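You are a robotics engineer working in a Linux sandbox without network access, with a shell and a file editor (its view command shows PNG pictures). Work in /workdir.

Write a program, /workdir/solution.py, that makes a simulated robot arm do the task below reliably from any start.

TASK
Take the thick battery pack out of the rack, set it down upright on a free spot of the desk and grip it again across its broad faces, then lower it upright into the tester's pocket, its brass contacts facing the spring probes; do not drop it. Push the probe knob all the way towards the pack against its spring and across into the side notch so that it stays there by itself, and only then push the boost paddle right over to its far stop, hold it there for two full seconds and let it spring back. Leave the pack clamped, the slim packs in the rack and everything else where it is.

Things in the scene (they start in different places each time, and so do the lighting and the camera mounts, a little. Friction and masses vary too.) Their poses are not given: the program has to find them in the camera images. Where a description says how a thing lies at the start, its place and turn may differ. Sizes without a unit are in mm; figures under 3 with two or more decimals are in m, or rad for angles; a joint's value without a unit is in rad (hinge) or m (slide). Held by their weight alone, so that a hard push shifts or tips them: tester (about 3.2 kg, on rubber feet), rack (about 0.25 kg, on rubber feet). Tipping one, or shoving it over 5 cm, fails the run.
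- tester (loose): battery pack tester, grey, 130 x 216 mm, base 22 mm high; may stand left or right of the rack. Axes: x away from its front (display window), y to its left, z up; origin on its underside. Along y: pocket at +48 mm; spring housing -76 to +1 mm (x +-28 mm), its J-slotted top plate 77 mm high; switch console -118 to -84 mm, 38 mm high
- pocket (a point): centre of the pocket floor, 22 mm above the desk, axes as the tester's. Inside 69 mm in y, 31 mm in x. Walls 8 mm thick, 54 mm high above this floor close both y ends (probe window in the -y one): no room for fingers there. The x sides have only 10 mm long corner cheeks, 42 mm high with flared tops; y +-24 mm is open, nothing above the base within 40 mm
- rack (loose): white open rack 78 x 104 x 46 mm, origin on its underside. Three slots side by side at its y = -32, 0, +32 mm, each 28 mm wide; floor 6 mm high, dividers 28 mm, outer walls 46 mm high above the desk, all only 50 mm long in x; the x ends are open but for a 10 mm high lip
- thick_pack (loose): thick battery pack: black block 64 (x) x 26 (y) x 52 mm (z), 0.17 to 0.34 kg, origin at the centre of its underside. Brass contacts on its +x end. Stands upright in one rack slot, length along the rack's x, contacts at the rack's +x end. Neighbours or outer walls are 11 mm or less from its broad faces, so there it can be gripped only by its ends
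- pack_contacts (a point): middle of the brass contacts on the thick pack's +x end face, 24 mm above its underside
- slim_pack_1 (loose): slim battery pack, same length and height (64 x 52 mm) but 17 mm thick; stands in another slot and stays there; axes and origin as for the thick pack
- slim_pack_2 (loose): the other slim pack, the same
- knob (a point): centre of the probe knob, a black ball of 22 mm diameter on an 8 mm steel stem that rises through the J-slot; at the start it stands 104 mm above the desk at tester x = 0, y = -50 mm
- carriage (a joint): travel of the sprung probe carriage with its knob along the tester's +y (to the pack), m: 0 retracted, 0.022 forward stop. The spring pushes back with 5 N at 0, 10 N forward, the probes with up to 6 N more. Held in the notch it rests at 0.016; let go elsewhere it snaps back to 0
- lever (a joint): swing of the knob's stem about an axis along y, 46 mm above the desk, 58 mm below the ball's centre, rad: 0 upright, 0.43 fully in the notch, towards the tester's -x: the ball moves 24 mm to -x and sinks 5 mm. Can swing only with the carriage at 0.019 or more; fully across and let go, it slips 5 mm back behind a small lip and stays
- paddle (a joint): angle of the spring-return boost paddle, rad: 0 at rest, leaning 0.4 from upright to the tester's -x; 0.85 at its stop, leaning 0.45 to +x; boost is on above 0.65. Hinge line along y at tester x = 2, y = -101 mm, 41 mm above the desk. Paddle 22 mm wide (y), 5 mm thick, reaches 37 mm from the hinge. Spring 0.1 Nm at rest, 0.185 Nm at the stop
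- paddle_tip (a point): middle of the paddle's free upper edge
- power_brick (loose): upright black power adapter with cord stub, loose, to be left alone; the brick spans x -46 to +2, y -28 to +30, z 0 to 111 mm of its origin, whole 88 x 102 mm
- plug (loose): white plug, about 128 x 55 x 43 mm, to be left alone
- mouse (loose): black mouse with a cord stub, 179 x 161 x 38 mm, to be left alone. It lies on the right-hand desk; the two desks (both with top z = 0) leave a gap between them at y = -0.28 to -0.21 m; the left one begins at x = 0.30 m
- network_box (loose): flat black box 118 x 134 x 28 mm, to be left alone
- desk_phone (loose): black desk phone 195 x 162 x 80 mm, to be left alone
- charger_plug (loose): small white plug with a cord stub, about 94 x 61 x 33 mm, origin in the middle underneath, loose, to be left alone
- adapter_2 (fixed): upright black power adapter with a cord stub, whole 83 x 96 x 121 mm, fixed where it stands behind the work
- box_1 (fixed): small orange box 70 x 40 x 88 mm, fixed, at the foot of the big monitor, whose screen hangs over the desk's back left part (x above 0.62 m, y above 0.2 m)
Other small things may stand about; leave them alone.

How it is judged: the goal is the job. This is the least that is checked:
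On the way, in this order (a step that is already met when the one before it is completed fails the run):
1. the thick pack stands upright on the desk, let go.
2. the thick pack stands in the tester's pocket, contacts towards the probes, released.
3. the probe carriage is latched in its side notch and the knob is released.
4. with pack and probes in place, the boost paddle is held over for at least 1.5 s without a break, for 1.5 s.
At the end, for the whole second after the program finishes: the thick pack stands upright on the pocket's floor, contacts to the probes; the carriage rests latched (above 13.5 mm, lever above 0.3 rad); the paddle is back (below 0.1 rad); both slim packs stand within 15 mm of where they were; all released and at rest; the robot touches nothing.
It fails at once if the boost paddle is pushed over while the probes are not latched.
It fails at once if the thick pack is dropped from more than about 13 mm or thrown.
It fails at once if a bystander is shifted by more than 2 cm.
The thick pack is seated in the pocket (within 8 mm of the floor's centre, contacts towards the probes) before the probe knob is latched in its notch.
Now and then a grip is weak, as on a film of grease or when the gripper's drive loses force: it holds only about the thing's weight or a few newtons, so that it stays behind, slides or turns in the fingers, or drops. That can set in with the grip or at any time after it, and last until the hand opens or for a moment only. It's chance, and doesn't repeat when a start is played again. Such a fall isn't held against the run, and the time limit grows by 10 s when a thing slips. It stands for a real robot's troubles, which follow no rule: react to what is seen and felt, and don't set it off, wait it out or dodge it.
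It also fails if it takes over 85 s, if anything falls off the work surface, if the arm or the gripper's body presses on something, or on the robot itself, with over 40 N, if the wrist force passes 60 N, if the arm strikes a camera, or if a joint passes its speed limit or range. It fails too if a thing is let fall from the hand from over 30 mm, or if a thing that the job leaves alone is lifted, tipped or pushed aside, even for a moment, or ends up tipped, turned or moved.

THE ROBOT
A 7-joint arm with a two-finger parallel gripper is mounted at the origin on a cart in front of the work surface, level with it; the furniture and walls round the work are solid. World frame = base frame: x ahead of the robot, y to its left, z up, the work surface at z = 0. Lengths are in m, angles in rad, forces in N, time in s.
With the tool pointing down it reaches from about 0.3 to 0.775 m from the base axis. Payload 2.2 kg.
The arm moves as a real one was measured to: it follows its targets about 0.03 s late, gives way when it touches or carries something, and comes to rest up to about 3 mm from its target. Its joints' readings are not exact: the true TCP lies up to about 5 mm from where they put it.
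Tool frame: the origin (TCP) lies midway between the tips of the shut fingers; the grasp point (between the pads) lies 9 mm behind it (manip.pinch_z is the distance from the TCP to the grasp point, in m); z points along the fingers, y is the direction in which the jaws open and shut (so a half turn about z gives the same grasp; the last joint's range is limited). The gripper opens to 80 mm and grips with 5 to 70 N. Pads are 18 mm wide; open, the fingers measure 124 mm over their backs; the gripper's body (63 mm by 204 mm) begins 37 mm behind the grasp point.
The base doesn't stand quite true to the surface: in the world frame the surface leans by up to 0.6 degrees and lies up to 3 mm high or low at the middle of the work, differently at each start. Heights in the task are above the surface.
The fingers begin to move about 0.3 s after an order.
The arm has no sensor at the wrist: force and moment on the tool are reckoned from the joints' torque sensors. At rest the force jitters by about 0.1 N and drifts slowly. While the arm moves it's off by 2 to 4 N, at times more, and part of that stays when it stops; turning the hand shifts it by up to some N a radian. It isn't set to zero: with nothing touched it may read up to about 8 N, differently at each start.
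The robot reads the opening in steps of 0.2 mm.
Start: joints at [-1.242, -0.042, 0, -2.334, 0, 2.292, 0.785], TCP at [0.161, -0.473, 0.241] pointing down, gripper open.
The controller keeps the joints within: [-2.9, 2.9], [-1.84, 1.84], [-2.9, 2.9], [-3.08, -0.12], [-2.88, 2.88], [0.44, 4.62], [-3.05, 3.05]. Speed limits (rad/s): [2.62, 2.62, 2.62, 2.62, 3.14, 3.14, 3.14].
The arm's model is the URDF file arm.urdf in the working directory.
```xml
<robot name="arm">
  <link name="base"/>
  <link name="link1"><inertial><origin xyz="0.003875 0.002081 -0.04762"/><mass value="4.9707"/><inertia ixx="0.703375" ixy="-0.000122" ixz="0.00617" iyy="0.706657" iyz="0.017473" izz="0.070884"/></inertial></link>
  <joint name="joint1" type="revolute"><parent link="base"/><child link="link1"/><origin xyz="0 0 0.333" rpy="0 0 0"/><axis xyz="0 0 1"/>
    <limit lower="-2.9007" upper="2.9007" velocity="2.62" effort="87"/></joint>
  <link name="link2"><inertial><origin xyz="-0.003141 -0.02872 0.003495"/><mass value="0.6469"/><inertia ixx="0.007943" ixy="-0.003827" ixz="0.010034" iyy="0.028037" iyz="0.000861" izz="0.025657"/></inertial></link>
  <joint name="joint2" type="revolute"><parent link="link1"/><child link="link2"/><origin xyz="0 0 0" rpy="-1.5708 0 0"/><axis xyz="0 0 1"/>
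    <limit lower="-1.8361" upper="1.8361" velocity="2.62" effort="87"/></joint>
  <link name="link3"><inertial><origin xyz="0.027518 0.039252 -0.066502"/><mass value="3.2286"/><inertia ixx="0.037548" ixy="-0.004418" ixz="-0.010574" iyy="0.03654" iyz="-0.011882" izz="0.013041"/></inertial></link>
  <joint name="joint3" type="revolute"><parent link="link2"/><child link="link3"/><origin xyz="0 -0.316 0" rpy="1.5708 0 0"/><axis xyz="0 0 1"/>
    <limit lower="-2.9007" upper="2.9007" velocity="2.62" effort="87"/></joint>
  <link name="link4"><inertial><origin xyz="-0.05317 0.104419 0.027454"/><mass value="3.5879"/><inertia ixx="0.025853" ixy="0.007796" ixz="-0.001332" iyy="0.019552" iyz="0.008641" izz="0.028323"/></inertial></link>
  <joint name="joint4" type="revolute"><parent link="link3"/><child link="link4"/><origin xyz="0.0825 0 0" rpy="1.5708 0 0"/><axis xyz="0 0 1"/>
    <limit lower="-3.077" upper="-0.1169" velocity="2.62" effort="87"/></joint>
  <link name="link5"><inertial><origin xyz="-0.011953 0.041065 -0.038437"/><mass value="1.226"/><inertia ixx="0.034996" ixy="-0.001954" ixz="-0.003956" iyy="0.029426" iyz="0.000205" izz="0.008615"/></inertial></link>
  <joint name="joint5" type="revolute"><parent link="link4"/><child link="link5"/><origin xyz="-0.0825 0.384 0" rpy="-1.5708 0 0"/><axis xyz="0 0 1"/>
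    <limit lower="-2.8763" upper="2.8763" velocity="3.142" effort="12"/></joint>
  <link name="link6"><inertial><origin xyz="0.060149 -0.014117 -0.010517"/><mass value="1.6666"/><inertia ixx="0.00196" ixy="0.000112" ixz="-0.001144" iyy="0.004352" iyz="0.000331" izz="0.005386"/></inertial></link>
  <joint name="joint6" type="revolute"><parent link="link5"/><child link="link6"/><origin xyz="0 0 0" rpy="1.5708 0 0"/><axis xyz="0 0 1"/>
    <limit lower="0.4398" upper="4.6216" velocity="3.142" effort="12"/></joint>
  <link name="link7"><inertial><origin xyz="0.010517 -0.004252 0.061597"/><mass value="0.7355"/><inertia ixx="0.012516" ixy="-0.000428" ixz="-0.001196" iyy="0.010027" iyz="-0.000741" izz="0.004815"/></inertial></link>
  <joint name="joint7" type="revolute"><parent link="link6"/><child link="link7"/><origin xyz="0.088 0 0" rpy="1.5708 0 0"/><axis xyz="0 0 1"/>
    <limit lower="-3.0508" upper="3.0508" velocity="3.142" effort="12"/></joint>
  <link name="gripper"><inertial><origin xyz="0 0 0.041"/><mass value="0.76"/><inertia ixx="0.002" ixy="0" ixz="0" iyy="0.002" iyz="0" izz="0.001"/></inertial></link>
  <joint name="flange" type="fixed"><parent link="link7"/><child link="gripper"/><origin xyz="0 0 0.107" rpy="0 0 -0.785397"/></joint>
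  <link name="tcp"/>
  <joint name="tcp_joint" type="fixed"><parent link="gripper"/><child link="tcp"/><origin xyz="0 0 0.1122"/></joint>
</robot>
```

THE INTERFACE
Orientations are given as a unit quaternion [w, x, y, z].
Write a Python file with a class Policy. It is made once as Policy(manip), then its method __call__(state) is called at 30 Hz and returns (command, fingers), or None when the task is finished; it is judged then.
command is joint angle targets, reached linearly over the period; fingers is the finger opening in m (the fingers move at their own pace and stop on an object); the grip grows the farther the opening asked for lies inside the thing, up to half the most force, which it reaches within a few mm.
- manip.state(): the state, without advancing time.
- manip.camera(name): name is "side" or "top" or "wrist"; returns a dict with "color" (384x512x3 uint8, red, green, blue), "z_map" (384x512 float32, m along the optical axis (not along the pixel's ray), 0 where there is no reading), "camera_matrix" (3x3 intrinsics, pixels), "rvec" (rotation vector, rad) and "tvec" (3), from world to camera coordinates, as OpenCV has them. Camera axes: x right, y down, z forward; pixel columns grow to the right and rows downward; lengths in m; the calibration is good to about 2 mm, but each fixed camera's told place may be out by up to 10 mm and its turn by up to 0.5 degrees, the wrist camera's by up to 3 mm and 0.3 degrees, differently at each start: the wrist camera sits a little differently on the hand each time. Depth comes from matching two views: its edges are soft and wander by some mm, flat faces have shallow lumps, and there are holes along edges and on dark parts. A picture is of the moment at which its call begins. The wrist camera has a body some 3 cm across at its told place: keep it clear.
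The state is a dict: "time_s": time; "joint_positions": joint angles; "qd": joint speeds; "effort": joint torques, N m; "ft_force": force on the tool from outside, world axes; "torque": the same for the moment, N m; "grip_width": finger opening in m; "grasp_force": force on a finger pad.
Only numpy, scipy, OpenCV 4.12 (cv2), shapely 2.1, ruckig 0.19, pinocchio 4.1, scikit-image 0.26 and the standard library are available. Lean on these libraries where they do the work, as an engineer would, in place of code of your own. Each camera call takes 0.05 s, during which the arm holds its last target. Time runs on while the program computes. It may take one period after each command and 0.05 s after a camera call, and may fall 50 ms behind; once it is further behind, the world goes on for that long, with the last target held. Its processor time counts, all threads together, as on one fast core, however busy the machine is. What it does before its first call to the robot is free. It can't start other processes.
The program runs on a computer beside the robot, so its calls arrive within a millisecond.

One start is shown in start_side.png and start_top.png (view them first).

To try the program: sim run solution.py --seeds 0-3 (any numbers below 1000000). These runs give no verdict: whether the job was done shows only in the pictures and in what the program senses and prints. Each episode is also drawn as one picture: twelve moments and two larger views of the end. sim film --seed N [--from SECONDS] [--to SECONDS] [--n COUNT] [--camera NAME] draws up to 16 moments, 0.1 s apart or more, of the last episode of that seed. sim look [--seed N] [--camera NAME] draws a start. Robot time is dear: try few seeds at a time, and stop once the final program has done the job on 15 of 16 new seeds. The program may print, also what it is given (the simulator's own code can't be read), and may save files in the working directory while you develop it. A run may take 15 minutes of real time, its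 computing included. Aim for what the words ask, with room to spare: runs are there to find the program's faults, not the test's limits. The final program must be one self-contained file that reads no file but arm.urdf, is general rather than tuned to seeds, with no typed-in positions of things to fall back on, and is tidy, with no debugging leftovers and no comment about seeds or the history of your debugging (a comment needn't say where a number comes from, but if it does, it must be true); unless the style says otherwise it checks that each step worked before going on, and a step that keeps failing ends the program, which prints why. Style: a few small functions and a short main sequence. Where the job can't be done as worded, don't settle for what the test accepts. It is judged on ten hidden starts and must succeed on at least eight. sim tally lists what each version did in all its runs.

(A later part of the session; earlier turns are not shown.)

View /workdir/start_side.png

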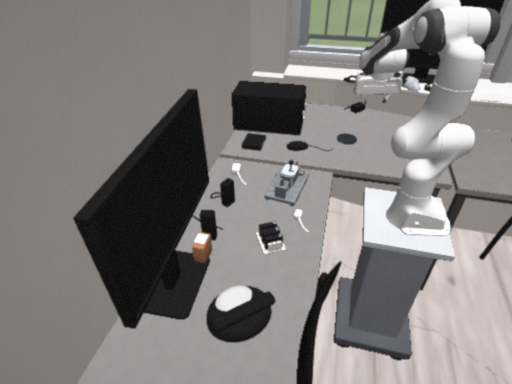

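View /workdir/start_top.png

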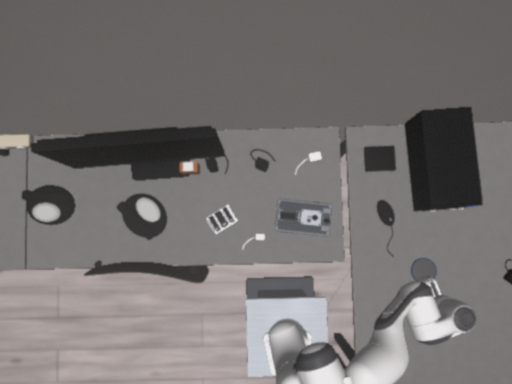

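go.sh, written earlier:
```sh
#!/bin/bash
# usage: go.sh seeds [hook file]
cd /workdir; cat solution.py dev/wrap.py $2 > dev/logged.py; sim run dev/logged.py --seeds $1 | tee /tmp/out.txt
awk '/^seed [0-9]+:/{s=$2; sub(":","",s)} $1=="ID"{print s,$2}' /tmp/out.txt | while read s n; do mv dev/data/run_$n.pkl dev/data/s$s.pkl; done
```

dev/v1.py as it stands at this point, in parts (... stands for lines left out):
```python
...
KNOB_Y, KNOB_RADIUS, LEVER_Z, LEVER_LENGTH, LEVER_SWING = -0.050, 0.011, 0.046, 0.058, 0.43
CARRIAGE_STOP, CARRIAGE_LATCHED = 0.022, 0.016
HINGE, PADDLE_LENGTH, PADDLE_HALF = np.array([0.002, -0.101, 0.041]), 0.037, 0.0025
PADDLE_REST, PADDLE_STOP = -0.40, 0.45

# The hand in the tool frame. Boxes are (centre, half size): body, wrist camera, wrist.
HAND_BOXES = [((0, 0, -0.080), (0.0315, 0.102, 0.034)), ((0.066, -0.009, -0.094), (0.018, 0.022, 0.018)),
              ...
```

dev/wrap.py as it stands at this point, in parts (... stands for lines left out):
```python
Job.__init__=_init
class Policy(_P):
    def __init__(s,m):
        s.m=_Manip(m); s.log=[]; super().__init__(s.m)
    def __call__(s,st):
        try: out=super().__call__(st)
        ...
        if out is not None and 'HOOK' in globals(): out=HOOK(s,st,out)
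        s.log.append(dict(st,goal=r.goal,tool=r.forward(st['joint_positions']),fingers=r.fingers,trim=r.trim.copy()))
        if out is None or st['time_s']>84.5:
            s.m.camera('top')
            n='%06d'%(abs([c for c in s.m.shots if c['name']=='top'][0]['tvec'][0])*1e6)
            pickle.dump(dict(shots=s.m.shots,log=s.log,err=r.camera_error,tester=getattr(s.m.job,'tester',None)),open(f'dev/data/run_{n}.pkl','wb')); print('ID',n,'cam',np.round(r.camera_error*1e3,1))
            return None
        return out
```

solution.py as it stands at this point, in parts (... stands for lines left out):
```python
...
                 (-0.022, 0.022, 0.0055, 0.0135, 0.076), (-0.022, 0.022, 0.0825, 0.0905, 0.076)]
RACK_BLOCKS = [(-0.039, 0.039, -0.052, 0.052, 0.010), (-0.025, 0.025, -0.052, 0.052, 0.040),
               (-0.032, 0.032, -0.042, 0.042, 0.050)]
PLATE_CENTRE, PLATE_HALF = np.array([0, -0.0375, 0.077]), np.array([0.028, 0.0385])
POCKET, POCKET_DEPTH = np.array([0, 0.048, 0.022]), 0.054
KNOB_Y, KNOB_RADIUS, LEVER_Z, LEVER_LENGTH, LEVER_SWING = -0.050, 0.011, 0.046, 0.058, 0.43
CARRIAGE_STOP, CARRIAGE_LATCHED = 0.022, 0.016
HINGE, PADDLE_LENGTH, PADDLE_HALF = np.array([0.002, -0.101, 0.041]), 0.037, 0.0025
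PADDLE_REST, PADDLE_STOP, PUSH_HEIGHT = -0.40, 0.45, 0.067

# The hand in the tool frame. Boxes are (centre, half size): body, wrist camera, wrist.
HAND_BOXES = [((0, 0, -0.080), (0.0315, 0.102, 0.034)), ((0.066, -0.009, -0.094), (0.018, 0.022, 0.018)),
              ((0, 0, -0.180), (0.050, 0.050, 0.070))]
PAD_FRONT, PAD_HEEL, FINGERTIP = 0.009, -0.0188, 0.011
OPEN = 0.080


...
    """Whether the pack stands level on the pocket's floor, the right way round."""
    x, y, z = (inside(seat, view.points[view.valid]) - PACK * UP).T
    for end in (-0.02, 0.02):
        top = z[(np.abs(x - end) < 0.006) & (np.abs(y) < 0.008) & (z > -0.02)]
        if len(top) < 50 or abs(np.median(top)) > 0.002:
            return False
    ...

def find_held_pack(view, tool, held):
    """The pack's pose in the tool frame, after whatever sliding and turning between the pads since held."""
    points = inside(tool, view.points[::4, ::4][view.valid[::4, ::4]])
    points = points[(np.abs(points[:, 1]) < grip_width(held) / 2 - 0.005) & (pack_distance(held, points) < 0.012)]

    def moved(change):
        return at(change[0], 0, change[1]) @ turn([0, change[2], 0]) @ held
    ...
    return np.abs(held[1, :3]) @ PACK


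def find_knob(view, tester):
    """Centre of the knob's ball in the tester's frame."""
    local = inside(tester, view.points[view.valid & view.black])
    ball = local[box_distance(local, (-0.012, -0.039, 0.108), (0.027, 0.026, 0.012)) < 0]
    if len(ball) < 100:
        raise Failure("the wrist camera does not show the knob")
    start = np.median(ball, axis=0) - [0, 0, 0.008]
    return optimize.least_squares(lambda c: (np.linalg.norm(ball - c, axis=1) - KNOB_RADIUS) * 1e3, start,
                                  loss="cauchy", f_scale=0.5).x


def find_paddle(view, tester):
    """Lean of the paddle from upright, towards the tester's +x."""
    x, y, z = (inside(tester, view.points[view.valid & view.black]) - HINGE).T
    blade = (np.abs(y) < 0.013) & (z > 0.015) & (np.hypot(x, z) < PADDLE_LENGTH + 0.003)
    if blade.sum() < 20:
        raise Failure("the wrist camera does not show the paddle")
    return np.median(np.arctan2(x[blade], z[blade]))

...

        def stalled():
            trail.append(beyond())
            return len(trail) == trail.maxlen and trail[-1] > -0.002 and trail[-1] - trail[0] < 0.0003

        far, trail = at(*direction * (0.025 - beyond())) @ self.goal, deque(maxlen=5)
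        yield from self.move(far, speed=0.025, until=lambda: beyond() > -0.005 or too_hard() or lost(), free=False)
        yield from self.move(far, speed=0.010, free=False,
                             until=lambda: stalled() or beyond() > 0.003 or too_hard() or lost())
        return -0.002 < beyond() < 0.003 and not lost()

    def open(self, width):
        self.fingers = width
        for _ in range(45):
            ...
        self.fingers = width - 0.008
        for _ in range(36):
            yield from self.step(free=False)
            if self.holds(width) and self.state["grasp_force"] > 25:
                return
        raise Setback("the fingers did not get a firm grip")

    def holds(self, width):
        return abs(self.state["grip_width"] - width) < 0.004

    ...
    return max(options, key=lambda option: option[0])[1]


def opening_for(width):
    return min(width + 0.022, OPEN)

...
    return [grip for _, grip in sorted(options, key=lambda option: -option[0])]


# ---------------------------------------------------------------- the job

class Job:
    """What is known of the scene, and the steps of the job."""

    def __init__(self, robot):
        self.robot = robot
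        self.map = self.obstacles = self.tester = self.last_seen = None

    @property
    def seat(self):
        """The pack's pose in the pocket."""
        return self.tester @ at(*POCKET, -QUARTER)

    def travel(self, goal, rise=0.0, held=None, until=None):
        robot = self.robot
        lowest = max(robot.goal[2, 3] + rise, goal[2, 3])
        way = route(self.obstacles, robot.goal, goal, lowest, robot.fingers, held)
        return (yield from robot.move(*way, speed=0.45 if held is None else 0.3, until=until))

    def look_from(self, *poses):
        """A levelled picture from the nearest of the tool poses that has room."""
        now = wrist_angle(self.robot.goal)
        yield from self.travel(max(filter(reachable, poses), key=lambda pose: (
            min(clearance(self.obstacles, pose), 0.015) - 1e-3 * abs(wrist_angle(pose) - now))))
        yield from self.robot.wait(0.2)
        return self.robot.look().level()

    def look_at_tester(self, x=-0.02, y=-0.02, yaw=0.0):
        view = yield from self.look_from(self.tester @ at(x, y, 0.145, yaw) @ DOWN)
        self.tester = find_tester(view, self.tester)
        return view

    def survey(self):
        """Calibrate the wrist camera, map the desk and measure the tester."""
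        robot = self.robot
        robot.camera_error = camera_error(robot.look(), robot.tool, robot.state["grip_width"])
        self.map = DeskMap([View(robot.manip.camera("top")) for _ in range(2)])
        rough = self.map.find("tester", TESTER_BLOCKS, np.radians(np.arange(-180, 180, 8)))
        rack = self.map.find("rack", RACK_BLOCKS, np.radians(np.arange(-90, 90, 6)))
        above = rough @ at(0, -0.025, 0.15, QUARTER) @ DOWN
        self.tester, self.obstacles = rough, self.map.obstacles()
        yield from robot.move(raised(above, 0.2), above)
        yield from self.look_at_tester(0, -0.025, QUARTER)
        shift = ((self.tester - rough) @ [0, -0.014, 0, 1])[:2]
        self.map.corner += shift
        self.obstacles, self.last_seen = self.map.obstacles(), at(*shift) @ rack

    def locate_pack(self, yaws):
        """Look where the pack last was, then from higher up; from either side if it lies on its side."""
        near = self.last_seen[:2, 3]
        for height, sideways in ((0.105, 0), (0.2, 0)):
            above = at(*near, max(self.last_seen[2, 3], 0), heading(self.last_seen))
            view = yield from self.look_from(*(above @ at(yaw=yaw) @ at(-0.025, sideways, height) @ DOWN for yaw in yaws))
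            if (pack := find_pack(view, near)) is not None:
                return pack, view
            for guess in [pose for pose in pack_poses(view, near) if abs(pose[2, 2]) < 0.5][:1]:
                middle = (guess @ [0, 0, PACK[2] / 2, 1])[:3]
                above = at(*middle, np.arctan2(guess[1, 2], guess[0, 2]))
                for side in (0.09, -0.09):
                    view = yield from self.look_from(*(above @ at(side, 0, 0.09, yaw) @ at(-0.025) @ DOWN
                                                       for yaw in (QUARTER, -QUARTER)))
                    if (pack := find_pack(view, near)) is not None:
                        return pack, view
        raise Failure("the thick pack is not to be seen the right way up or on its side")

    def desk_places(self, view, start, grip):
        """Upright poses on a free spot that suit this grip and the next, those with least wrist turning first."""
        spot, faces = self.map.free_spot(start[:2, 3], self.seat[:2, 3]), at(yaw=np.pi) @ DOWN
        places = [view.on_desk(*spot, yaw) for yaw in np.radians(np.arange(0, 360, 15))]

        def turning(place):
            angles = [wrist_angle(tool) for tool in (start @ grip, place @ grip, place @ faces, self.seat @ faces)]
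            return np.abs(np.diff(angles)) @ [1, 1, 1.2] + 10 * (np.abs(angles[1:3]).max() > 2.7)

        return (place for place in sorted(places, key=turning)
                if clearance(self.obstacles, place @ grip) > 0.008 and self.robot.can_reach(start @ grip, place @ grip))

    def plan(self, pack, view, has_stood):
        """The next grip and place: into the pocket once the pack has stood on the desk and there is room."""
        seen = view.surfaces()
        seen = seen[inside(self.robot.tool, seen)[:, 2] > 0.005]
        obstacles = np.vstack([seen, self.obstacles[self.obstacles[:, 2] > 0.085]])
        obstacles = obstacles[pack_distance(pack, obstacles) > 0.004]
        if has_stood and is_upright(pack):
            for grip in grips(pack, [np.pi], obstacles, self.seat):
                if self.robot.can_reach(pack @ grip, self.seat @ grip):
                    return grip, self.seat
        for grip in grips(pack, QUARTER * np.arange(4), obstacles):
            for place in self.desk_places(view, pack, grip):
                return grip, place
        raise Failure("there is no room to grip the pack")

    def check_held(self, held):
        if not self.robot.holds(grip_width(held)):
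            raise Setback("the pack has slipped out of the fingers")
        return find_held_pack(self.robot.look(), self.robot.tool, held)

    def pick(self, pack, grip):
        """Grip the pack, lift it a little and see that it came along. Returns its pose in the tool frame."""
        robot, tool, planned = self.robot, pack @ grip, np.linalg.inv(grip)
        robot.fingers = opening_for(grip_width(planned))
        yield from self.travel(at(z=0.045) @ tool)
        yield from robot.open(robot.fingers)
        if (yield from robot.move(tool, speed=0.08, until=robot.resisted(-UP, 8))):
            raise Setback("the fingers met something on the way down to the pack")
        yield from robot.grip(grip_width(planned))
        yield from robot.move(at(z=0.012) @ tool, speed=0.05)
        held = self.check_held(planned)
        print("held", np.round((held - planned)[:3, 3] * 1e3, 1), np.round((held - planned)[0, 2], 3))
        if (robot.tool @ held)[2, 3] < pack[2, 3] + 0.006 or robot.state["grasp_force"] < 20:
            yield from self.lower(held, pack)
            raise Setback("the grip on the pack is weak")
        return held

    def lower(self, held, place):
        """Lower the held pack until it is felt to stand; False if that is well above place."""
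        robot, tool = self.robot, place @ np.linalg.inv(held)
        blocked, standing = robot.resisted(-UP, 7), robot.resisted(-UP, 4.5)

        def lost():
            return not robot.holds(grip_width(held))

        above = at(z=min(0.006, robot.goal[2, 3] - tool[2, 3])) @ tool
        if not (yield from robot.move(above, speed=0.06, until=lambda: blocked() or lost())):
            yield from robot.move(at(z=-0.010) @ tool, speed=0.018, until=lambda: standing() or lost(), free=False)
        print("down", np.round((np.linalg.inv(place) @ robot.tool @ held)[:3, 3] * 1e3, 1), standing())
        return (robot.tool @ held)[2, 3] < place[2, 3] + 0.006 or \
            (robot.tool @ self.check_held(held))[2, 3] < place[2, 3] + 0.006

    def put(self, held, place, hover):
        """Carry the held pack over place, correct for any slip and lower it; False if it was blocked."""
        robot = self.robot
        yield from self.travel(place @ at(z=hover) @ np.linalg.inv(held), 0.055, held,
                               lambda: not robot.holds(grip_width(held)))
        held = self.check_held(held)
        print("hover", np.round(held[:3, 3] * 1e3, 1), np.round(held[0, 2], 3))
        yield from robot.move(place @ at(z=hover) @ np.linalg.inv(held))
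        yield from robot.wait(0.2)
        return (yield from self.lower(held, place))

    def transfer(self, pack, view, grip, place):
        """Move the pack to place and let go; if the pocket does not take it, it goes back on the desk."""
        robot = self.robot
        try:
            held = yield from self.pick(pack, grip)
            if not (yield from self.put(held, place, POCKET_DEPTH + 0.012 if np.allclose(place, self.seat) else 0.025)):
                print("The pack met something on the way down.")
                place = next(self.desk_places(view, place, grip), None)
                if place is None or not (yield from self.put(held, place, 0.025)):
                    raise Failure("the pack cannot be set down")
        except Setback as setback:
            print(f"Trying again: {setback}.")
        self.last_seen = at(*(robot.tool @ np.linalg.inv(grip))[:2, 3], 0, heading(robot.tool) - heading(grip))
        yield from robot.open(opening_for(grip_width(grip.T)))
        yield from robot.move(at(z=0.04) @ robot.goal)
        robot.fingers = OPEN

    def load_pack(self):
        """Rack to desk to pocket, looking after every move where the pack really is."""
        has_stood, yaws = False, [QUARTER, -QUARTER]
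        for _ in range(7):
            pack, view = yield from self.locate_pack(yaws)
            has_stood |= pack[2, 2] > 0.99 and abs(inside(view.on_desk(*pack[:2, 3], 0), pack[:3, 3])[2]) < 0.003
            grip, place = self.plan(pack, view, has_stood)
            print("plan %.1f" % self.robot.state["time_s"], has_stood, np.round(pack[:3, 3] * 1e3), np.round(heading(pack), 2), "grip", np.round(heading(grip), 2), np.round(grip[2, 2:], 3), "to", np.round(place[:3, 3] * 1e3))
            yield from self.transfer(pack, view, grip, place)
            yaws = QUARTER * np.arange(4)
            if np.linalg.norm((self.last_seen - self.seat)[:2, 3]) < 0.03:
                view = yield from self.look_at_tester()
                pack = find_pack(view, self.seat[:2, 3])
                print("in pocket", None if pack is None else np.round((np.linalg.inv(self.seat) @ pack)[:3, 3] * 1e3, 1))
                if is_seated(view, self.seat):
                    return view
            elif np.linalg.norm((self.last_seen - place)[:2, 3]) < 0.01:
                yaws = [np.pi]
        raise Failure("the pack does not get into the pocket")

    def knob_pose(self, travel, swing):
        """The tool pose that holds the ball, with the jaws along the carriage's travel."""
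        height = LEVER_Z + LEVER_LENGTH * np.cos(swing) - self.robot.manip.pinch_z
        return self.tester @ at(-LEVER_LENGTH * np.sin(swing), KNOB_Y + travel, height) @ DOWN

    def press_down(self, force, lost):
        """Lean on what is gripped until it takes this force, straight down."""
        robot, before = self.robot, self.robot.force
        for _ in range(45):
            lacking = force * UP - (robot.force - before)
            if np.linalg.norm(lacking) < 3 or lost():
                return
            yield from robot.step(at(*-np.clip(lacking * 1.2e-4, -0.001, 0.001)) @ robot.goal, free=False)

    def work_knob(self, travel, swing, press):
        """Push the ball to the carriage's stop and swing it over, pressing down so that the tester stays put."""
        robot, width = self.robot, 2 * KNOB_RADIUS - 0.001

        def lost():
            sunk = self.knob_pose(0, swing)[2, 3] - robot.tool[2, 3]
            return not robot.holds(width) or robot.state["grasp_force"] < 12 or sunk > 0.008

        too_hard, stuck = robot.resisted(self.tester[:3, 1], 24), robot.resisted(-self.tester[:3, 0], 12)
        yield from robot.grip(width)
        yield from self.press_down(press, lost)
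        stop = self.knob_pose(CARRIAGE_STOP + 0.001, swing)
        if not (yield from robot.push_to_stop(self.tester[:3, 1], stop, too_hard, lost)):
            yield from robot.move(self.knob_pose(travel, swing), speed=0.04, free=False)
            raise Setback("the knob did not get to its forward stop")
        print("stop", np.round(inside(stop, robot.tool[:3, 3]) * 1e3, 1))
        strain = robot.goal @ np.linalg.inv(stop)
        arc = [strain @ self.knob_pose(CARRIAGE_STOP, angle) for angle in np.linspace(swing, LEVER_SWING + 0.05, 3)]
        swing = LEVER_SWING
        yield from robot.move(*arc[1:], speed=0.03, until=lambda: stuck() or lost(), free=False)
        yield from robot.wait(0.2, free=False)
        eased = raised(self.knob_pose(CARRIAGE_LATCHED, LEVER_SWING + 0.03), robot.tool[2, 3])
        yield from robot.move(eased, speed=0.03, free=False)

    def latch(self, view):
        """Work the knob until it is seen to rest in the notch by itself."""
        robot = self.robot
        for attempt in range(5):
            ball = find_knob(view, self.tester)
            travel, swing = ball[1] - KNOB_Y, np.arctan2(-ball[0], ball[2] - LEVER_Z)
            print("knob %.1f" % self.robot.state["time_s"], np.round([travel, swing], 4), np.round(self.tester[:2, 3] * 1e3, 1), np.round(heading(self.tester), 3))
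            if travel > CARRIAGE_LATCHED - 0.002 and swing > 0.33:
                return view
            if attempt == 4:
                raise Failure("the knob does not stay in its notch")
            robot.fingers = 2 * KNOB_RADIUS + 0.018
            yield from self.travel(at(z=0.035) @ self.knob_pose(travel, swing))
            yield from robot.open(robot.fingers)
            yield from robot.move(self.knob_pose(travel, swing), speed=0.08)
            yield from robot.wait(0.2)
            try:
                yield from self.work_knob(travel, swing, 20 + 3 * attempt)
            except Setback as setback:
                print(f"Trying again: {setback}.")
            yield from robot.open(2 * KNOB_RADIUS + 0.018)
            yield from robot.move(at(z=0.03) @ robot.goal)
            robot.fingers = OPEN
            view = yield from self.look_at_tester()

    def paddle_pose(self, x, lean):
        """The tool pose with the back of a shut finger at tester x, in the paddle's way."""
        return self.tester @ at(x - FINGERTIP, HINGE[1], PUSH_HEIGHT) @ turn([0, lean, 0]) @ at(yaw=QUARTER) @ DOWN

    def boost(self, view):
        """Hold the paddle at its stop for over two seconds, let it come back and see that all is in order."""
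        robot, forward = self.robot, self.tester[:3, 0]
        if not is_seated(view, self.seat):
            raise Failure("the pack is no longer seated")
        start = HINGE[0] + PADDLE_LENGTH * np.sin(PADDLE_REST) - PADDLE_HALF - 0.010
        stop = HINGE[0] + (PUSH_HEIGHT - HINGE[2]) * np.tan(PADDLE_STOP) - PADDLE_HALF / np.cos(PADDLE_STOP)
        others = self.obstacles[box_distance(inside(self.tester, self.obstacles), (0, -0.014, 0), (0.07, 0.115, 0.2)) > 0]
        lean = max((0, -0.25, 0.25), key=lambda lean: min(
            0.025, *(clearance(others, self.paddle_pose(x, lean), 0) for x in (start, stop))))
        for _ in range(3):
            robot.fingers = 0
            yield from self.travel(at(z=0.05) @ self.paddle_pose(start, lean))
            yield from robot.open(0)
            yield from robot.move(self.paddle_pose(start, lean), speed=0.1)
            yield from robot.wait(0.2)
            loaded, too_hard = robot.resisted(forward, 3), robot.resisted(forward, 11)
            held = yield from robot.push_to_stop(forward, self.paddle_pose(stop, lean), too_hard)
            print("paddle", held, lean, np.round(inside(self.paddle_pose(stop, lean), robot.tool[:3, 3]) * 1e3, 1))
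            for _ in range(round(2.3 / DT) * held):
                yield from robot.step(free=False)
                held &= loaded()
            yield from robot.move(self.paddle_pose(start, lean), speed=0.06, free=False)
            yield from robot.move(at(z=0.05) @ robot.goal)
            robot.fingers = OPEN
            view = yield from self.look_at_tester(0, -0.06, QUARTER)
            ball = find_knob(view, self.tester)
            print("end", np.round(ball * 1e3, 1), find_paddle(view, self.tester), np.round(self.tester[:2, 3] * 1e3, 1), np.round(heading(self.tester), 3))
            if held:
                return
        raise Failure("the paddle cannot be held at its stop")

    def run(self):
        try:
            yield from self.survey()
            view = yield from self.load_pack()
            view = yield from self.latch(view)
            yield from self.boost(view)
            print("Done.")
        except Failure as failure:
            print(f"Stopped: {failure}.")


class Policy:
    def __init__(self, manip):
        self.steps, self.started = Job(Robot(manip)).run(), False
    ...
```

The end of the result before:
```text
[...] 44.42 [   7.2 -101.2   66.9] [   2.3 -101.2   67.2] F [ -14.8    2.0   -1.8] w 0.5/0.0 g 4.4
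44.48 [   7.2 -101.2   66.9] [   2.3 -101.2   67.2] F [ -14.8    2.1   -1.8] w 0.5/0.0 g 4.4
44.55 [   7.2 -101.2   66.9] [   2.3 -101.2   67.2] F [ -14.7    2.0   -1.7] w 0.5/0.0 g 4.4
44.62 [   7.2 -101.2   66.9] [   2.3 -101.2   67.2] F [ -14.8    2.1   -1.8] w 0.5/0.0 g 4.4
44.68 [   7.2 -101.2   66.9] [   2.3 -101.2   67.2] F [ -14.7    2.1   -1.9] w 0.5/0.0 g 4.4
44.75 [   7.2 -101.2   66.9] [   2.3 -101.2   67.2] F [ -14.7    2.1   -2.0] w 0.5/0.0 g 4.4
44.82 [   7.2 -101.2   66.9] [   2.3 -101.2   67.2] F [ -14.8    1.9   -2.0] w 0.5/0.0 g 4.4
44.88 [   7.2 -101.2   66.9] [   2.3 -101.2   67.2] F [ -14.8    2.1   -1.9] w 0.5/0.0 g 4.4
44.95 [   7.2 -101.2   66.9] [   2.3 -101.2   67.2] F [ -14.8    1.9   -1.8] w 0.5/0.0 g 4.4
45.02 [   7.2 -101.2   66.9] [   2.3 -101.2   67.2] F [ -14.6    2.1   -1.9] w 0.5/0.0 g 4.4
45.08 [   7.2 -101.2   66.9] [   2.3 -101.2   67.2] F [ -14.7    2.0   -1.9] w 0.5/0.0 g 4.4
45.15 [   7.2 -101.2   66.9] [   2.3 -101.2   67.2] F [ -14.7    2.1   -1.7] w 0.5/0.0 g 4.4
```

```bash
cd /workdir; cp solution.py dev/v2.py; python - <<'E'
s=open('solution.py').read()
def rep(a,b):
    global s
    assert s.count(a)==1,(s.count(a),a)
    s=s.replace(a,b)
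rep('(np.abs(y) < 0.008) & (z > -0.02)]','(np.abs(y) < 0.008) & (np.abs(z) < 0.02)]')
rep('''    points = inside(tool, view.points[::4, ::4][view.valid[::4, ::4]])
    points = points[(np.abs(points[:, 1]) < grip_width(held) / 2 - 0.005) & (pack_distance(held, points) < 0.012)]
''','''    points, grey = inside(tool, view.points[::4, ::4]), view.grey[::4, ::4]
    near = (np.abs(points[..., 1]) < grip_width(held) / 2 - 0.005) & (pack_distance(held, points) < 0.012)
    if near.sum() < 50:
        raise Failure("the wrist camera does not show the pack that the fingers feel")
    points = points[near & view.valid[::4, ::4] & (grey < 1.5 * np.percentile(grey[near], 40) + 10)]
''')
rep('''trail[-1] - trail[0] < 0.0003''','''trail[-1] - trail[0] < 0.00025''')
rep('deque(maxlen=5)','deque(maxlen=6)')
rep('beyond() > -0.005 or','beyond() > -0.007 or')
a=s.index('def find_knob'); b=s.index('def find_paddle')
s=s[:a]+'''def find_knob(view, tester):
    """The carriage's travel and the lever's swing, from a sphere fitted to the knob's ball."""
    local = inside(tester, view.points[view.valid & view.black])
    ball = local[box_distance(local, (-0.012, -0.039, 0.108), (0.027, 0.026, 0.012)) < 0]
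    if len(ball) < 100:
        raise Failure("the wrist camera does not show the knob")
    x, y, z = optimize.least_squares(lambda c: (np.linalg.norm(ball - c, axis=1) - KNOB_RADIUS) * 1e3,
                                     np.median(ball, axis=0) - 0.008 * UP, loss="cauchy", f_scale=0.5).x
    return y - KNOB_Y, np.arctan2(-x, z - LEVER_Z)


def is_latched(view, tester):
    travel, swing = find_knob(view, tester)
    return travel > CARRIAGE_LATCHED - 0.0025 and swing > 0.33


'''+s[b:]
a=s.index('# ---------------------------------------------------------------- the job'); b=s.index('class Policy:')
s=s[:a]+'''# ---------------------------------------------------------------- the job

class Job:
    """What is known of the scene, and the steps of the job."""

    def __init__(self, robot):
        self.robot = robot
        self.map = self.obstacles = self.tester = None

    def run(self):
        try:
            rack = yield from self.survey()
            view = yield from self.load_pack(rack)
            view = yield from self.latch(view)
            yield from self.boost(view)
            print("Done: the pack is clamped and the paddle was held and is back.")
        except Failure as failure:
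            print(f"Stopped: {failure}.")

    # ---- moving and looking

    def travel(self, goal, rise=0.0, held=None):
        """Go to goal over the obstacles, having first risen; brakes if the held pack is lost."""
        robot = self.robot
        way = route(self.obstacles, robot.goal, goal, max(robot.goal[2, 3] + rise, goal[2, 3]), robot.fingers, held)
        if held is None:
            yield from robot.move(*way)
        else:
            yield from robot.move(*way, speed=0.3, until=lambda: not robot.holds(grip_width(held)))

    def let_go(self, width):
        yield from self.robot.open(width)
        yield from self.robot.move(at(z=0.04) @ self.robot.goal)

    def look_from(self, *poses):
        """A levelled picture, with the fingers open, from the first of the tool poses that has room."""
        self.robot.fingers = OPEN
        yield from self.travel(max(filter(reachable, poses), key=lambda pose: min(clearance(self.obstacles, pose), 0.012)))
        yield from self.robot.wait(0.2)
        return self.robot.look().level()

    def look_at_tester(self, y=-0.02, yaw=0.0):
        view = yield from self.look_from(self.tester @ at(-0.015, y, 0.145, yaw) @ DOWN)
        self.tester = find_tester(view, self.tester)
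        return view

    def survey(self):
        """Calibrate the wrist camera, map the desk and measure the tester. Returns the rack's rough pose."""
        robot = self.robot
        robot.camera_error = camera_error(robot.look(), robot.tool, robot.state["grip_width"])
        self.map = DeskMap([View(robot.manip.camera("top")) for _ in range(2)])
        rough = self.map.find("tester", TESTER_BLOCKS, np.radians(np.arange(-180, 180, 8)))
        rack = self.map.find("rack", RACK_BLOCKS, np.radians(np.arange(-90, 90, 6)))
        self.tester, self.obstacles = rough, self.map.obstacles()
        above = rough @ at(-0.015, -0.025, 0.145, QUARTER) @ DOWN
        yield from robot.move(raised(above, 0.2), above)
        yield from self.look_at_tester(-0.025, QUARTER)
        shift = ((self.tester - rough) @ [*TESTER_MIDDLE, 1])[:2]
        self.map.corner += shift
        self.obstacles = self.map.obstacles()
        return at(*shift) @ rack

    # ---- the pack

    @property
    def seat(self):
        """The pack's pose in the pocket."""
        return self.tester @ at(*POCKET, -QUARTER)

    def load_pack(self, rack):
        """Rack to desk to pocket, looking after every move where the pack really is."""
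        has_stood, expected, yaws, height = False, rack, (QUARTER, -QUARTER), 0.105
        for _ in range(6):
            pack, view = yield from self.locate_pack(expected, yaws, height)
            has_stood |= pack[2, 2] > 0.99 and abs(pack[2, 3] - view.on_desk(*pack[:2, 3], 0)[2, 3]) < 0.003
            grip, place = self.plan(pack, view, has_stood)
            arrived = yield from self.transfer(pack, view, grip, place)
            expected = self.robot.tool @ np.linalg.inv(grip)
            yaws, height = (np.pi, 0.105) if arrived else (heading(grip), 0.14)
            yaws += np.array([0, 1, -1, 2]) * QUARTER
            if np.linalg.norm((expected - self.seat)[:2, 3]) < 0.03:
                view = yield from self.look_at_tester()
                if has_stood and is_seated(view, self.seat):
                    return view
                height = 0.14
        raise Failure("the pack does not get into the pocket")

    def locate_pack(self, expected, yaws, height):
        """Look where the pack is expected, then from higher up, and from both sides if it has fallen over."""
        near = expected[:2, 3]
        for z in (height, 0.2):
            view = yield from self.look_from(*views_over(at(*near, z, heading(expected)), yaws))
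            fallen = [pose for pose in pack_poses(view, near) if abs(pose[2, 2]) < 0.5]
            for guess, side in product(fallen[:1], (0.09, -0.09)):
                if find_pack(view, near) is None:
                    above = at(*(guess @ at(z=PACK[2] / 2))[:2, 3], 0.13, np.arctan2(guess[1, 2], guess[0, 2]))
                    view = yield from self.look_from(*views_over(above @ at(side), (QUARTER, -QUARTER)))
            if (pack := find_pack(view, near)) is not None:
                return pack, view
        raise Failure("the thick pack is not to be seen, upright or on its side")

    def plan(self, pack, view, has_stood):
        """The next grip and place: the pocket once the pack has stood on the desk and there is room, else the desk."""
        seen = view.surfaces()
        seen = seen[inside(self.robot.tool, seen)[:, 2] > 0.005]
        obstacles = np.vstack([seen, self.obstacles[self.obstacles[:, 2] > 0.085]])
        obstacles = obstacles[pack_distance(pack, obstacles) > 0.004]
        if has_stood and is_upright(pack):
            for grip in grips(pack, [np.pi], obstacles, self.seat):
                if self.robot.can_reach(pack @ grip, self.seat @ grip):
                    return grip, self.seat
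        for grip in grips(pack, QUARTER * np.arange(4), obstacles):
            if (place := self.desk_place(view, pack, grip)) is not None:
                return grip, place
        raise Failure("there is no room to grip the pack")

    def desk_place(self, view, start, grip):
        """An upright pose on a free spot that suits this grip and the next with little wrist turning, or None."""
        spot, faces = self.map.free_spot(start[:2, 3], self.seat[:2, 3]), at(yaw=np.pi) @ DOWN

        def turning(place):
            angles = [wrist_angle(tool) for tool in (start @ grip, place @ grip, place @ faces, self.seat @ faces)]
            return np.abs(np.diff(angles)) @ [1, 1, 1.2] + 10 * (np.abs(angles[1:3]).max() > 2.7)

        for place in sorted((view.on_desk(*spot, yaw) for yaw in np.radians(np.arange(0, 360, 15))), key=turning):
            if clearance(self.obstacles, place @ grip) > 0.008 and self.robot.can_reach(start @ grip, place @ grip):
                return place
        return None

    def transfer(self, pack, view, grip, place):
        """Move the pack to place, or to the desk if that is blocked, and let go. False if it slipped on the way."""
        arrived = True
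        try:
            held = yield from self.pick(pack, grip)
            if not (yield from self.put(held, place)):
                print("The pack met something on the way down and goes back on the desk.")
                place = self.desk_place(view, place, grip)
                if place is None or not (yield from self.put(held, place)):
                    raise Failure("the pack cannot be set down")
        except Setback as setback:
            print(f"Trying again: {setback}.")
            arrived = False
        yield from self.let_go(opening_for(grip_width(grip.T)))
        return arrived

    def pick(self, pack, grip):
        """Grip the pack, lift it a little and see that it came along. Returns its pose in the tool frame."""
        robot, tool, planned = self.robot, pack @ grip, np.linalg.inv(grip)
        robot.fingers = opening_for(grip_width(planned))
        yield from self.travel(at(z=0.045) @ tool)
        yield from robot.open(robot.fingers)
        if (yield from robot.move(tool, speed=0.08, until=robot.resisted(-UP, 8))):
            raise Setback("the fingers met something on the way down to the pack")
        yield from robot.grip(grip_width(planned))
        yield from robot.move(at(z=0.012) @ tool, speed=0.05)
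        held = self.check_held(planned)
        if (robot.tool @ held)[2, 3] < pack[2, 3] + 0.006 or not robot.grips_firmly:
            yield from self.lower(held, pack)
            raise Setback("the grip on the pack is weak")
        return held

    def check_held(self, held):
        if not self.robot.holds(grip_width(held)):
            raise Setback("the pack has slipped out of the fingers")
        return find_held_pack(self.robot.look(), self.robot.tool, held)

    def put(self, held, place):
        """Carry the held pack over place, correct for any slip and lower it; False if it was blocked."""
        above = place @ at(z=POCKET_DEPTH + 0.012 if np.allclose(place, self.seat) else 0.025)
        yield from self.travel(above @ np.linalg.inv(held), 0.055, held)
        held = self.check_held(held)
        yield from self.robot.move(above @ np.linalg.inv(held))
        yield from self.robot.wait(0.2)
        return (yield from self.lower(held, place))

    def lower(self, held, place):
        """Lower the held pack until it is felt to stand; False if that is well above place."""
        robot, tool = self.robot, place @ np.linalg.inv(held)
        blocked, standing = robot.resisted(-UP, 7), robot.resisted(-UP, 4.5)

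        def lost():
            return not robot.holds(grip_width(held))

        nearly = at(z=min(0.006, robot.goal[2, 3] - tool[2, 3])) @ tool
        if not (yield from robot.move(nearly, speed=0.06, until=lambda: blocked() or lost())):
            yield from robot.move(at(z=-0.010) @ tool, speed=0.018, until=lambda: standing() or lost(), free=False)
        if robot.tool[2, 3] > tool[2, 3] + 0.006:
            held = self.check_held(held)
        return (robot.tool @ held)[2, 3] < place[2, 3] + 0.006

    # ---- the knob

    def knob_pose(self, travel, swing):
        """The tool pose that holds the ball, with the jaws along the carriage's travel."""
        height = LEVER_Z + LEVER_LENGTH * np.cos(swing) - self.robot.manip.pinch_z
        return self.tester @ at(-LEVER_LENGTH * np.sin(swing), KNOB_Y + travel, height) @ DOWN

    def latch(self, view):
        """Work the knob until it is seen to rest in the notch by itself."""
        robot, opening = self.robot, 2 * KNOB_RADIUS + 0.018
        for press in (20, 23, 26, 26):
            travel, swing = find_knob(view, self.tester)
            robot.fingers = opening
            yield from self.travel(at(z=0.035) @ self.knob_pose(travel, swing))
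            yield from robot.open(opening)
            yield from robot.move(self.knob_pose(travel, swing), speed=0.08)
            yield from robot.wait(0.2)
            try:
                yield from self.work_knob(travel, swing, press)
            except Setback as setback:
                print(f"Trying again: {setback}.")
            yield from self.let_go(opening)
            view = yield from self.look_at_tester()
            if is_latched(view, self.tester):
                return view
        raise Failure("the knob does not stay in its notch")

    def work_knob(self, travel, swing, press):
        """Push the ball to the carriage's stop and swing it over, pressing down so that the tester does not slide."""
        robot, width, floor = self.robot, 2 * KNOB_RADIUS - 0.001, self.knob_pose(0, LEVER_SWING)[2, 3] - 0.007

        def lost():
            return not (robot.holds(width) and robot.grips_firmly) or robot.tool[2, 3] < floor

        def ease_to(pose):
            yield from robot.move(raised(pose, robot.tool[2, 3]), speed=0.03, free=False)

        too_hard, stuck = robot.resisted(self.tester[:3, 1], 24), robot.resisted(-self.tester[:3, 0], 12)
        yield from robot.grip(width)
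        yield from robot.press_down(press, lost)
        stop = self.knob_pose(CARRIAGE_STOP + FINGER_GIVE, swing)
        if not (yield from robot.push_to_stop(self.tester[:3, 1], stop, too_hard, lost)):
            yield from ease_to(self.knob_pose(travel, swing))
            raise Setback("the knob did not get to its forward stop")
        strain = robot.goal @ np.linalg.inv(stop)
        arc = [strain @ self.knob_pose(CARRIAGE_STOP, angle) for angle in np.linspace(swing, LEVER_SWING + 0.05, 3)[1:]]
        yield from robot.move(*arc, speed=0.03, until=lambda: stuck() or lost(), free=False)
        yield from robot.wait(0.2, free=False)
        yield from ease_to(self.knob_pose(CARRIAGE_LATCHED, LEVER_SWING + 0.03))

    # ---- the paddle

    def boost(self, view):
        """Hold the paddle over, and see afterwards that it is back and the probes are still latched."""
        if not is_seated(view, self.seat):
            raise Failure("the pack is no longer seated")
        for _ in range(3):
            held = yield from self.work_paddle(*self.paddle_stroke())
            view = yield from self.look_at_tester(-0.06, QUARTER)
            if not is_latched(view, self.tester):
                raise Failure("the knob has left its notch")
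            if find_paddle(view, self.tester) > PADDLE_REST + 0.15:
                raise Failure("the paddle has not sprung back")
            if held:
                return
            print("Trying again: the paddle was not held at its stop.")
        raise Failure("the paddle cannot be held at its stop")

    def paddle_stroke(self):
        """Tool poses, pushing with the back of the shut fingers, before the paddle and at its stop."""
        start = HINGE[0] + PADDLE_LENGTH * np.sin(PADDLE_REST) - PADDLE_HALF - 0.010
        stop = HINGE[0] + (PUSH_HEIGHT - HINGE[2]) * np.tan(PADDLE_STOP) - PADDLE_HALF / np.cos(PADDLE_STOP)
        strokes = [[self.tester @ at(x - FINGERTIP, HINGE[1], PUSH_HEIGHT) @ turn([0, lean, 0]) @ at(yaw=QUARTER) @ DOWN
                    for x in (start, stop)] for lean in (0, -0.25, 0.25)]
        others = self.obstacles[box_distance(inside(self.tester, self.obstacles), TESTER_MIDDLE, (0.07, 0.115, 0.2)) > 0]
        return max(strokes, key=lambda stroke: min(0.025, *(clearance(others, pose, 0) for pose in stroke)))

    def work_paddle(self, start, stop):
        """Push the paddle to its stop, hold it and follow it back; True if it was felt there all the time."""
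        robot, forward = self.robot, self.tester[:3, 0]
        robot.fingers = 0
        yield from self.travel(at(z=0.05) @ start)
        yield from robot.open(0)
        yield from robot.move(start, speed=0.1)
        yield from robot.wait(0.2)
        loaded = robot.resisted(forward, 3)
        held = yield from robot.push_to_stop(forward, stop, robot.resisted(forward, 12))
        until = robot.state["time_s"] + HOLD_TIME
        while held and robot.state["time_s"] < until:
            yield from robot.step(free=False)
            held = loaded() and (robot.tool - stop)[:3, 3] @ forward > -0.003
        yield from robot.move(start, speed=0.06, free=False)
        yield from robot.move(at(z=0.05) @ start)
        return held


'''+s[b:]
rep('''    def open(self, width):''','''    def press_down(self, force, lost):
        """Lean on what is gripped until it takes this force, straight down."""
        before = self.force
        for _ in range(45):
            lacking = force * UP - (self.force - before)
            if np.linalg.norm(lacking) < 3 or lost():
                return
            yield from self.step(at(*-np.clip(lacking * 1.2e-4, -0.001, 0.001)) @ self.goal, free=False)

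    def open(self, width):''')
rep('''            if self.holds(width) and self.state["grasp_force"] > 25:''','''            if self.holds(width) and self.grips_firmly:''')
rep('''    def holds(self, width):''','''    @property
    def grips_firmly(self):
        return self.state["grasp_force"] > 22

    def holds(self, width):''')
rep('''def opening_for(width):''','''def views_over(place, yaws):
    """Tool poses that put the wrist camera over place, turned by each of yaws."""
    return [place @ at(yaw=yaw) @ at(-0.025) @ DOWN for yaw in yaws]


def opening_for(width):''')
rep('PAD_FRONT, PAD_HEEL, FINGERTIP = 0.009, -0.0188, 0.011\n','PAD_FRONT, PAD_HEEL = 0.009, -0.0188  # x of the pads\' side towards the camera, z of their upper end\nFINGERTIP, FINGER_GIVE = 0.011, 0.001  # a fingertip\'s thickness, and how far it yields to the knob\'s spring\n')
rep('PLATE_CENTRE, PLATE_HALF =','TESTER_MIDDLE = (0, -0.014, 0)\nPLATE_CENTRE, PLATE_HALF =')
rep('PADDLE_REST, PADDLE_STOP, PUSH_HEIGHT = -0.40, 0.45, 0.067','PADDLE_REST, PADDLE_STOP = -0.40, 0.45\nPUSH_HEIGHT, HOLD_TIME = 0.067, 2.3')
open('solution.py','w').write(s)

w=open('dev/wrap.py').read()
w+='''
np.set_printoptions(precision=1,suppress=True,linewidth=200)
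def _t(j): return '%.1f'%j.robot.state['time_s']
_plan=Job.plan
def plan(self,pack,view,st):
    g,p=_plan(self,pack,view,st)
    print(' plan',_t(self),'stood',st,pack[:3,3]*1e3,'up %.2f'%pack[2,2],'grip yaw %.2f lean %.2f z %.0f'%(heading(g),np.arccos(-g[2,2]),g[2,3]*1e3),'to',p[:3,3]*1e3); return g,p
Job.plan=plan
_ch=Job.check_held
def ch(self,h):
    o=_ch(self,h); d=(o-h)[:3,3]*1e3
    if np.abs(d).max()>1.8 or abs((o-h)[0,2])>.01: print(' held moved',_t(self),d,'%.3f'%(o-h)[0,2])
    return o
Job.check_held=ch
_lo=Job.lower
def lo(self,h,p):
    n=len(_cur.log); r=yield from _lo(self,h,p); F=np.array([e['ft_force'] for e in _cur.log[n:]])
    print(' lowered',_t(self),r,(np.linalg.inv(p)@self.robot.tool@h)[:3,3]*1e3,'dF',np.abs(F-F[0]).max(0)); return r
Job.lower=lo
_lt=Job.look_at_tester
def lt(self,*a):
    b=self.tester; v=yield from _lt(self,*a); k=find_knob(v,self.tester)
    print(' tester',_t(self),'moved',(np.linalg.inv(b)@self.tester)[:3,3]*1e3,'%.1f deg'%np.degrees(heading(np.linalg.inv(b)@self.tester)),'knob %.1f %.2f'%(k[0]*1e3,k[1])); return v
Job.look_at_tester=lt
_ps=Robot.push_to_stop
def ps(self,d,stop,*a):
    f=self.force; r=yield from _ps(self,d,stop,*a); print(' stop',r,'%.1f mm %.1f N'%((self.tool-stop)[:3,3]@d*1e3,(f-self.force)@d)); return r
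Robot.push_to_stop=ps
'''
w=w.replace("s.m=_Manip(m); s.log=[];","global _cur; _cur=s; s.m=_Manip(m); s.log=[];")
w=w.replace("            s.m.camera('top')\n","""            s.m.camera('top')
            weak=[round(b['time_s'],1) for a,b in zip(s.log,s.log[1:]) if a['grasp_force']>30>=b['grasp_force'] and b['fingers']<b['grip_width']-.003]
            if weak: print(' WEAK at',weak)
""")
open('dev/wrap.py','w').write(w)
E
cat > dev/hook_drop.py <<'E'
# open the fingers briefly during a carry, to exercise the recovery
def HOOK(s,st,out):
    if not hasattr(s,'k'):
        s.k=0; s.t0=None; s.was=False; s.done=False
        r=np.random.default_rng(int(abs(s.m.shots[1]['tvec'][0])*1e6)); s.which=r.integers(1,3); s.delay=r.uniform(1.2,2.3)
    firm=st['grasp_force']>25
    if firm and not s.was:
        s.k+=1
        if s.k==s.which: s.t0=st['time_s']+s.delay; s.w=st['grip_width']; print(' HOOK drop in carry',s.which,'at %.1f'%(s.t0+.3))
    s.was=firm
    if s.t0 and s.t0<st['time_s']<s.t0+.2: return out[0],s.w+.001
    return out
E
dev/go.sh 4,5,12,13 dev/hook_drop.py
```

```text
seed 4: ran (60.83 s, 0.74 s of it while the program computed)
  peaks (forces smoothed over 0.04 s; joint_speed as a share of its limit): {'wrist_N': 32.14, 'joint_speed': 0.71}
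  printed:
     tester 3.2 moved [ 5.8 -1.2  4. ] 3.7 deg knob -0.1 -0.00
     plan 5.4 stood False [395.8 409.5  10.4] up 1.00 grip yaw 1.57 lean 0.00 z 26 to [487.9 250.6   3.4]
     lowered 12.7 True [0.  0.3 0.4] dF [1.8 1.  5.2]
     plan 16.1 stood True [487.4 251.    3.8] up 1.00 grip yaw 3.14 lean 0.00 z 26 to [532.7  89.   25.8]
     HOOK drop in carry 2 at 20.2
     held moved 20.9 [17.6  0.  11.1] 0.000
     held moved 22.1 [-3.1  0.   0. ] 0.000
     lowered 22.1 False [-0.2 -0.1 53.7] dF [2.  0.8 1.2]
    The pack met something on the way down and goes back on the desk.
     held moved 24.4 [11.1  0.  11.2] 0.000
     lowered 26.4 True [-0.4  0.5 -0.5] dF [2. 1. 6.]
     plan 28.8 stood True [427.5 214.7   4. ] up 1.00 grip yaw 3.14 lean 0.00 z 26 to [532.7  89.   25.8]
     lowered 35.9 True [-0.2  0.5  0.3] dF [3.  1.3 5. ]
     tester 39.4 moved [0.4 0.9 0.3] -0.2 deg knob -0.2 0.00
     stop True 0.6 mm 16.9 N
     tester 48.9 moved [ 0.  0. -0.] -0.0 deg knob 15.1 0.43
     stop True -1.2 mm 9.8 N
     tester 59.4 moved [-0.5 -0.8 -0.2] 0.0 deg knob 15.4 0.43
    Done: the pack is clamped and the paddle was held and is back.
     WEAK at [20.3]
    ID 118973 cam [-0.6  0.3  2.1]
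seed 5: ran (29.78 s, 1.15 s of it while the program computed)
  peaks (forces smoothed over 0.04 s; joint_speed as a share of its limit): {'wrist_N': 4.55, 'joint_speed': 0.65}
  printed:
     tester 3.9 moved [-7.5 -0.1  2.7] 3.6 deg knob -0.1 -0.00
     plan 6.4 stood False [ 632.1 -117.3    4.5] up 1.00 grip yaw 1.57 lean 0.00 z 26 to [543.5 195.3   3.3]
     lowered 14.2 True [ 0.1 -0.1 -2.8] dF [1.4 1.1 2.9]
     plan 17.6 stood True [543.4 195.9   0.7] up 1.00 grip yaw 3.14 lean 0.00 z 26 to [461.8 430.7  25.1]
     HOOK drop in carry 2 at 22.7
    Trying again: the pack has slipped out of the fingers.
     tester 26.4 moved [ 0.3  0.2 -0. ] -0.0 deg knob -0.1 0.00
    Stopped: there is no room to grip the pack.
     WEAK at [22.7]
    ID 113669 cam [0.8 0.9 0.9]
seed 12: ran (29.12 s, 1.12 s of it while the program computed)
  peaks (forces smoothed over 0.04 s; joint_speed as a share of its limit): {'wrist_N': 4.9, 'joint_speed': 0.67}
  printed:
     tester 3.8 moved [ -4.5 -10.1   0.8] -0.6 deg knob -0.1 -0.00
     plan 5.9 stood False [445.6  88.7   7.9] up 1.00 grip yaw 1.57 lean 0.00 z 26 to [571.4  -6.9   1.8]
     lowered 14.1 True [-0.1  0.3  0.9] dF [1.  1.  5.4]
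     plan 17.4 stood True [571.2  -6.3   2.8] up 1.00 grip yaw 3.14 lean 0.00 z 26 to [498.  392.   22.6]
     HOOK drop in carry 2 at 22.6
    Trying again: the pack has slipped out of the fingers.
    Stopped: there is no room to grip the pack.
     WEAK at [22.6]
    ID 090593 cam [ 0.   0.1 -2.3]
seed 13: ran (32.43 s, 1.03 s of it while the program computed)
  peaks (forces smoothed over 0.04 s; joint_speed as a share of its limit): {'wrist_N': 5.76, 'joint_speed': 0.66}
  printed:
     tester 3.6 moved [-21.9  -9.9   2.1] 2.7 deg knob -0.1 -0.00
     plan 5.8 stood False [ 523.5 -108.3    7.1] up 1.00 grip yaw 1.57 lean 0.00 z 26 to [411.2   0.7   2.7]
     lowered 13.3 True [-0.2  0.3 -1.4] dF [1.4 1.7 7.2]
     plan 16.7 stood True [411.5   1.3   1.5] up 1.00 grip yaw 3.14 lean 0.00 z 26 to [526.5 268.1  24.3]
     HOOK drop in carry 2 at 21.3
    Trying again: the pack has slipped out of the fingers.
    Stopped: the thick pack is not to be seen, upright or on its side.
     WEAK at [21.4]
    ID 128444 cam [-1.2  1.6 -1.9]
seed 4 drawn, picture: /workdir/pics/film_79_4.png
seed 5 drawn, picture: /workdir/pics/film_79_5.png
seed 12 drawn, picture: /workdir/pics/film_79_12.png
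seed 13 drawn, picture: /workdir/pics/film_79_13.png
4 run
```

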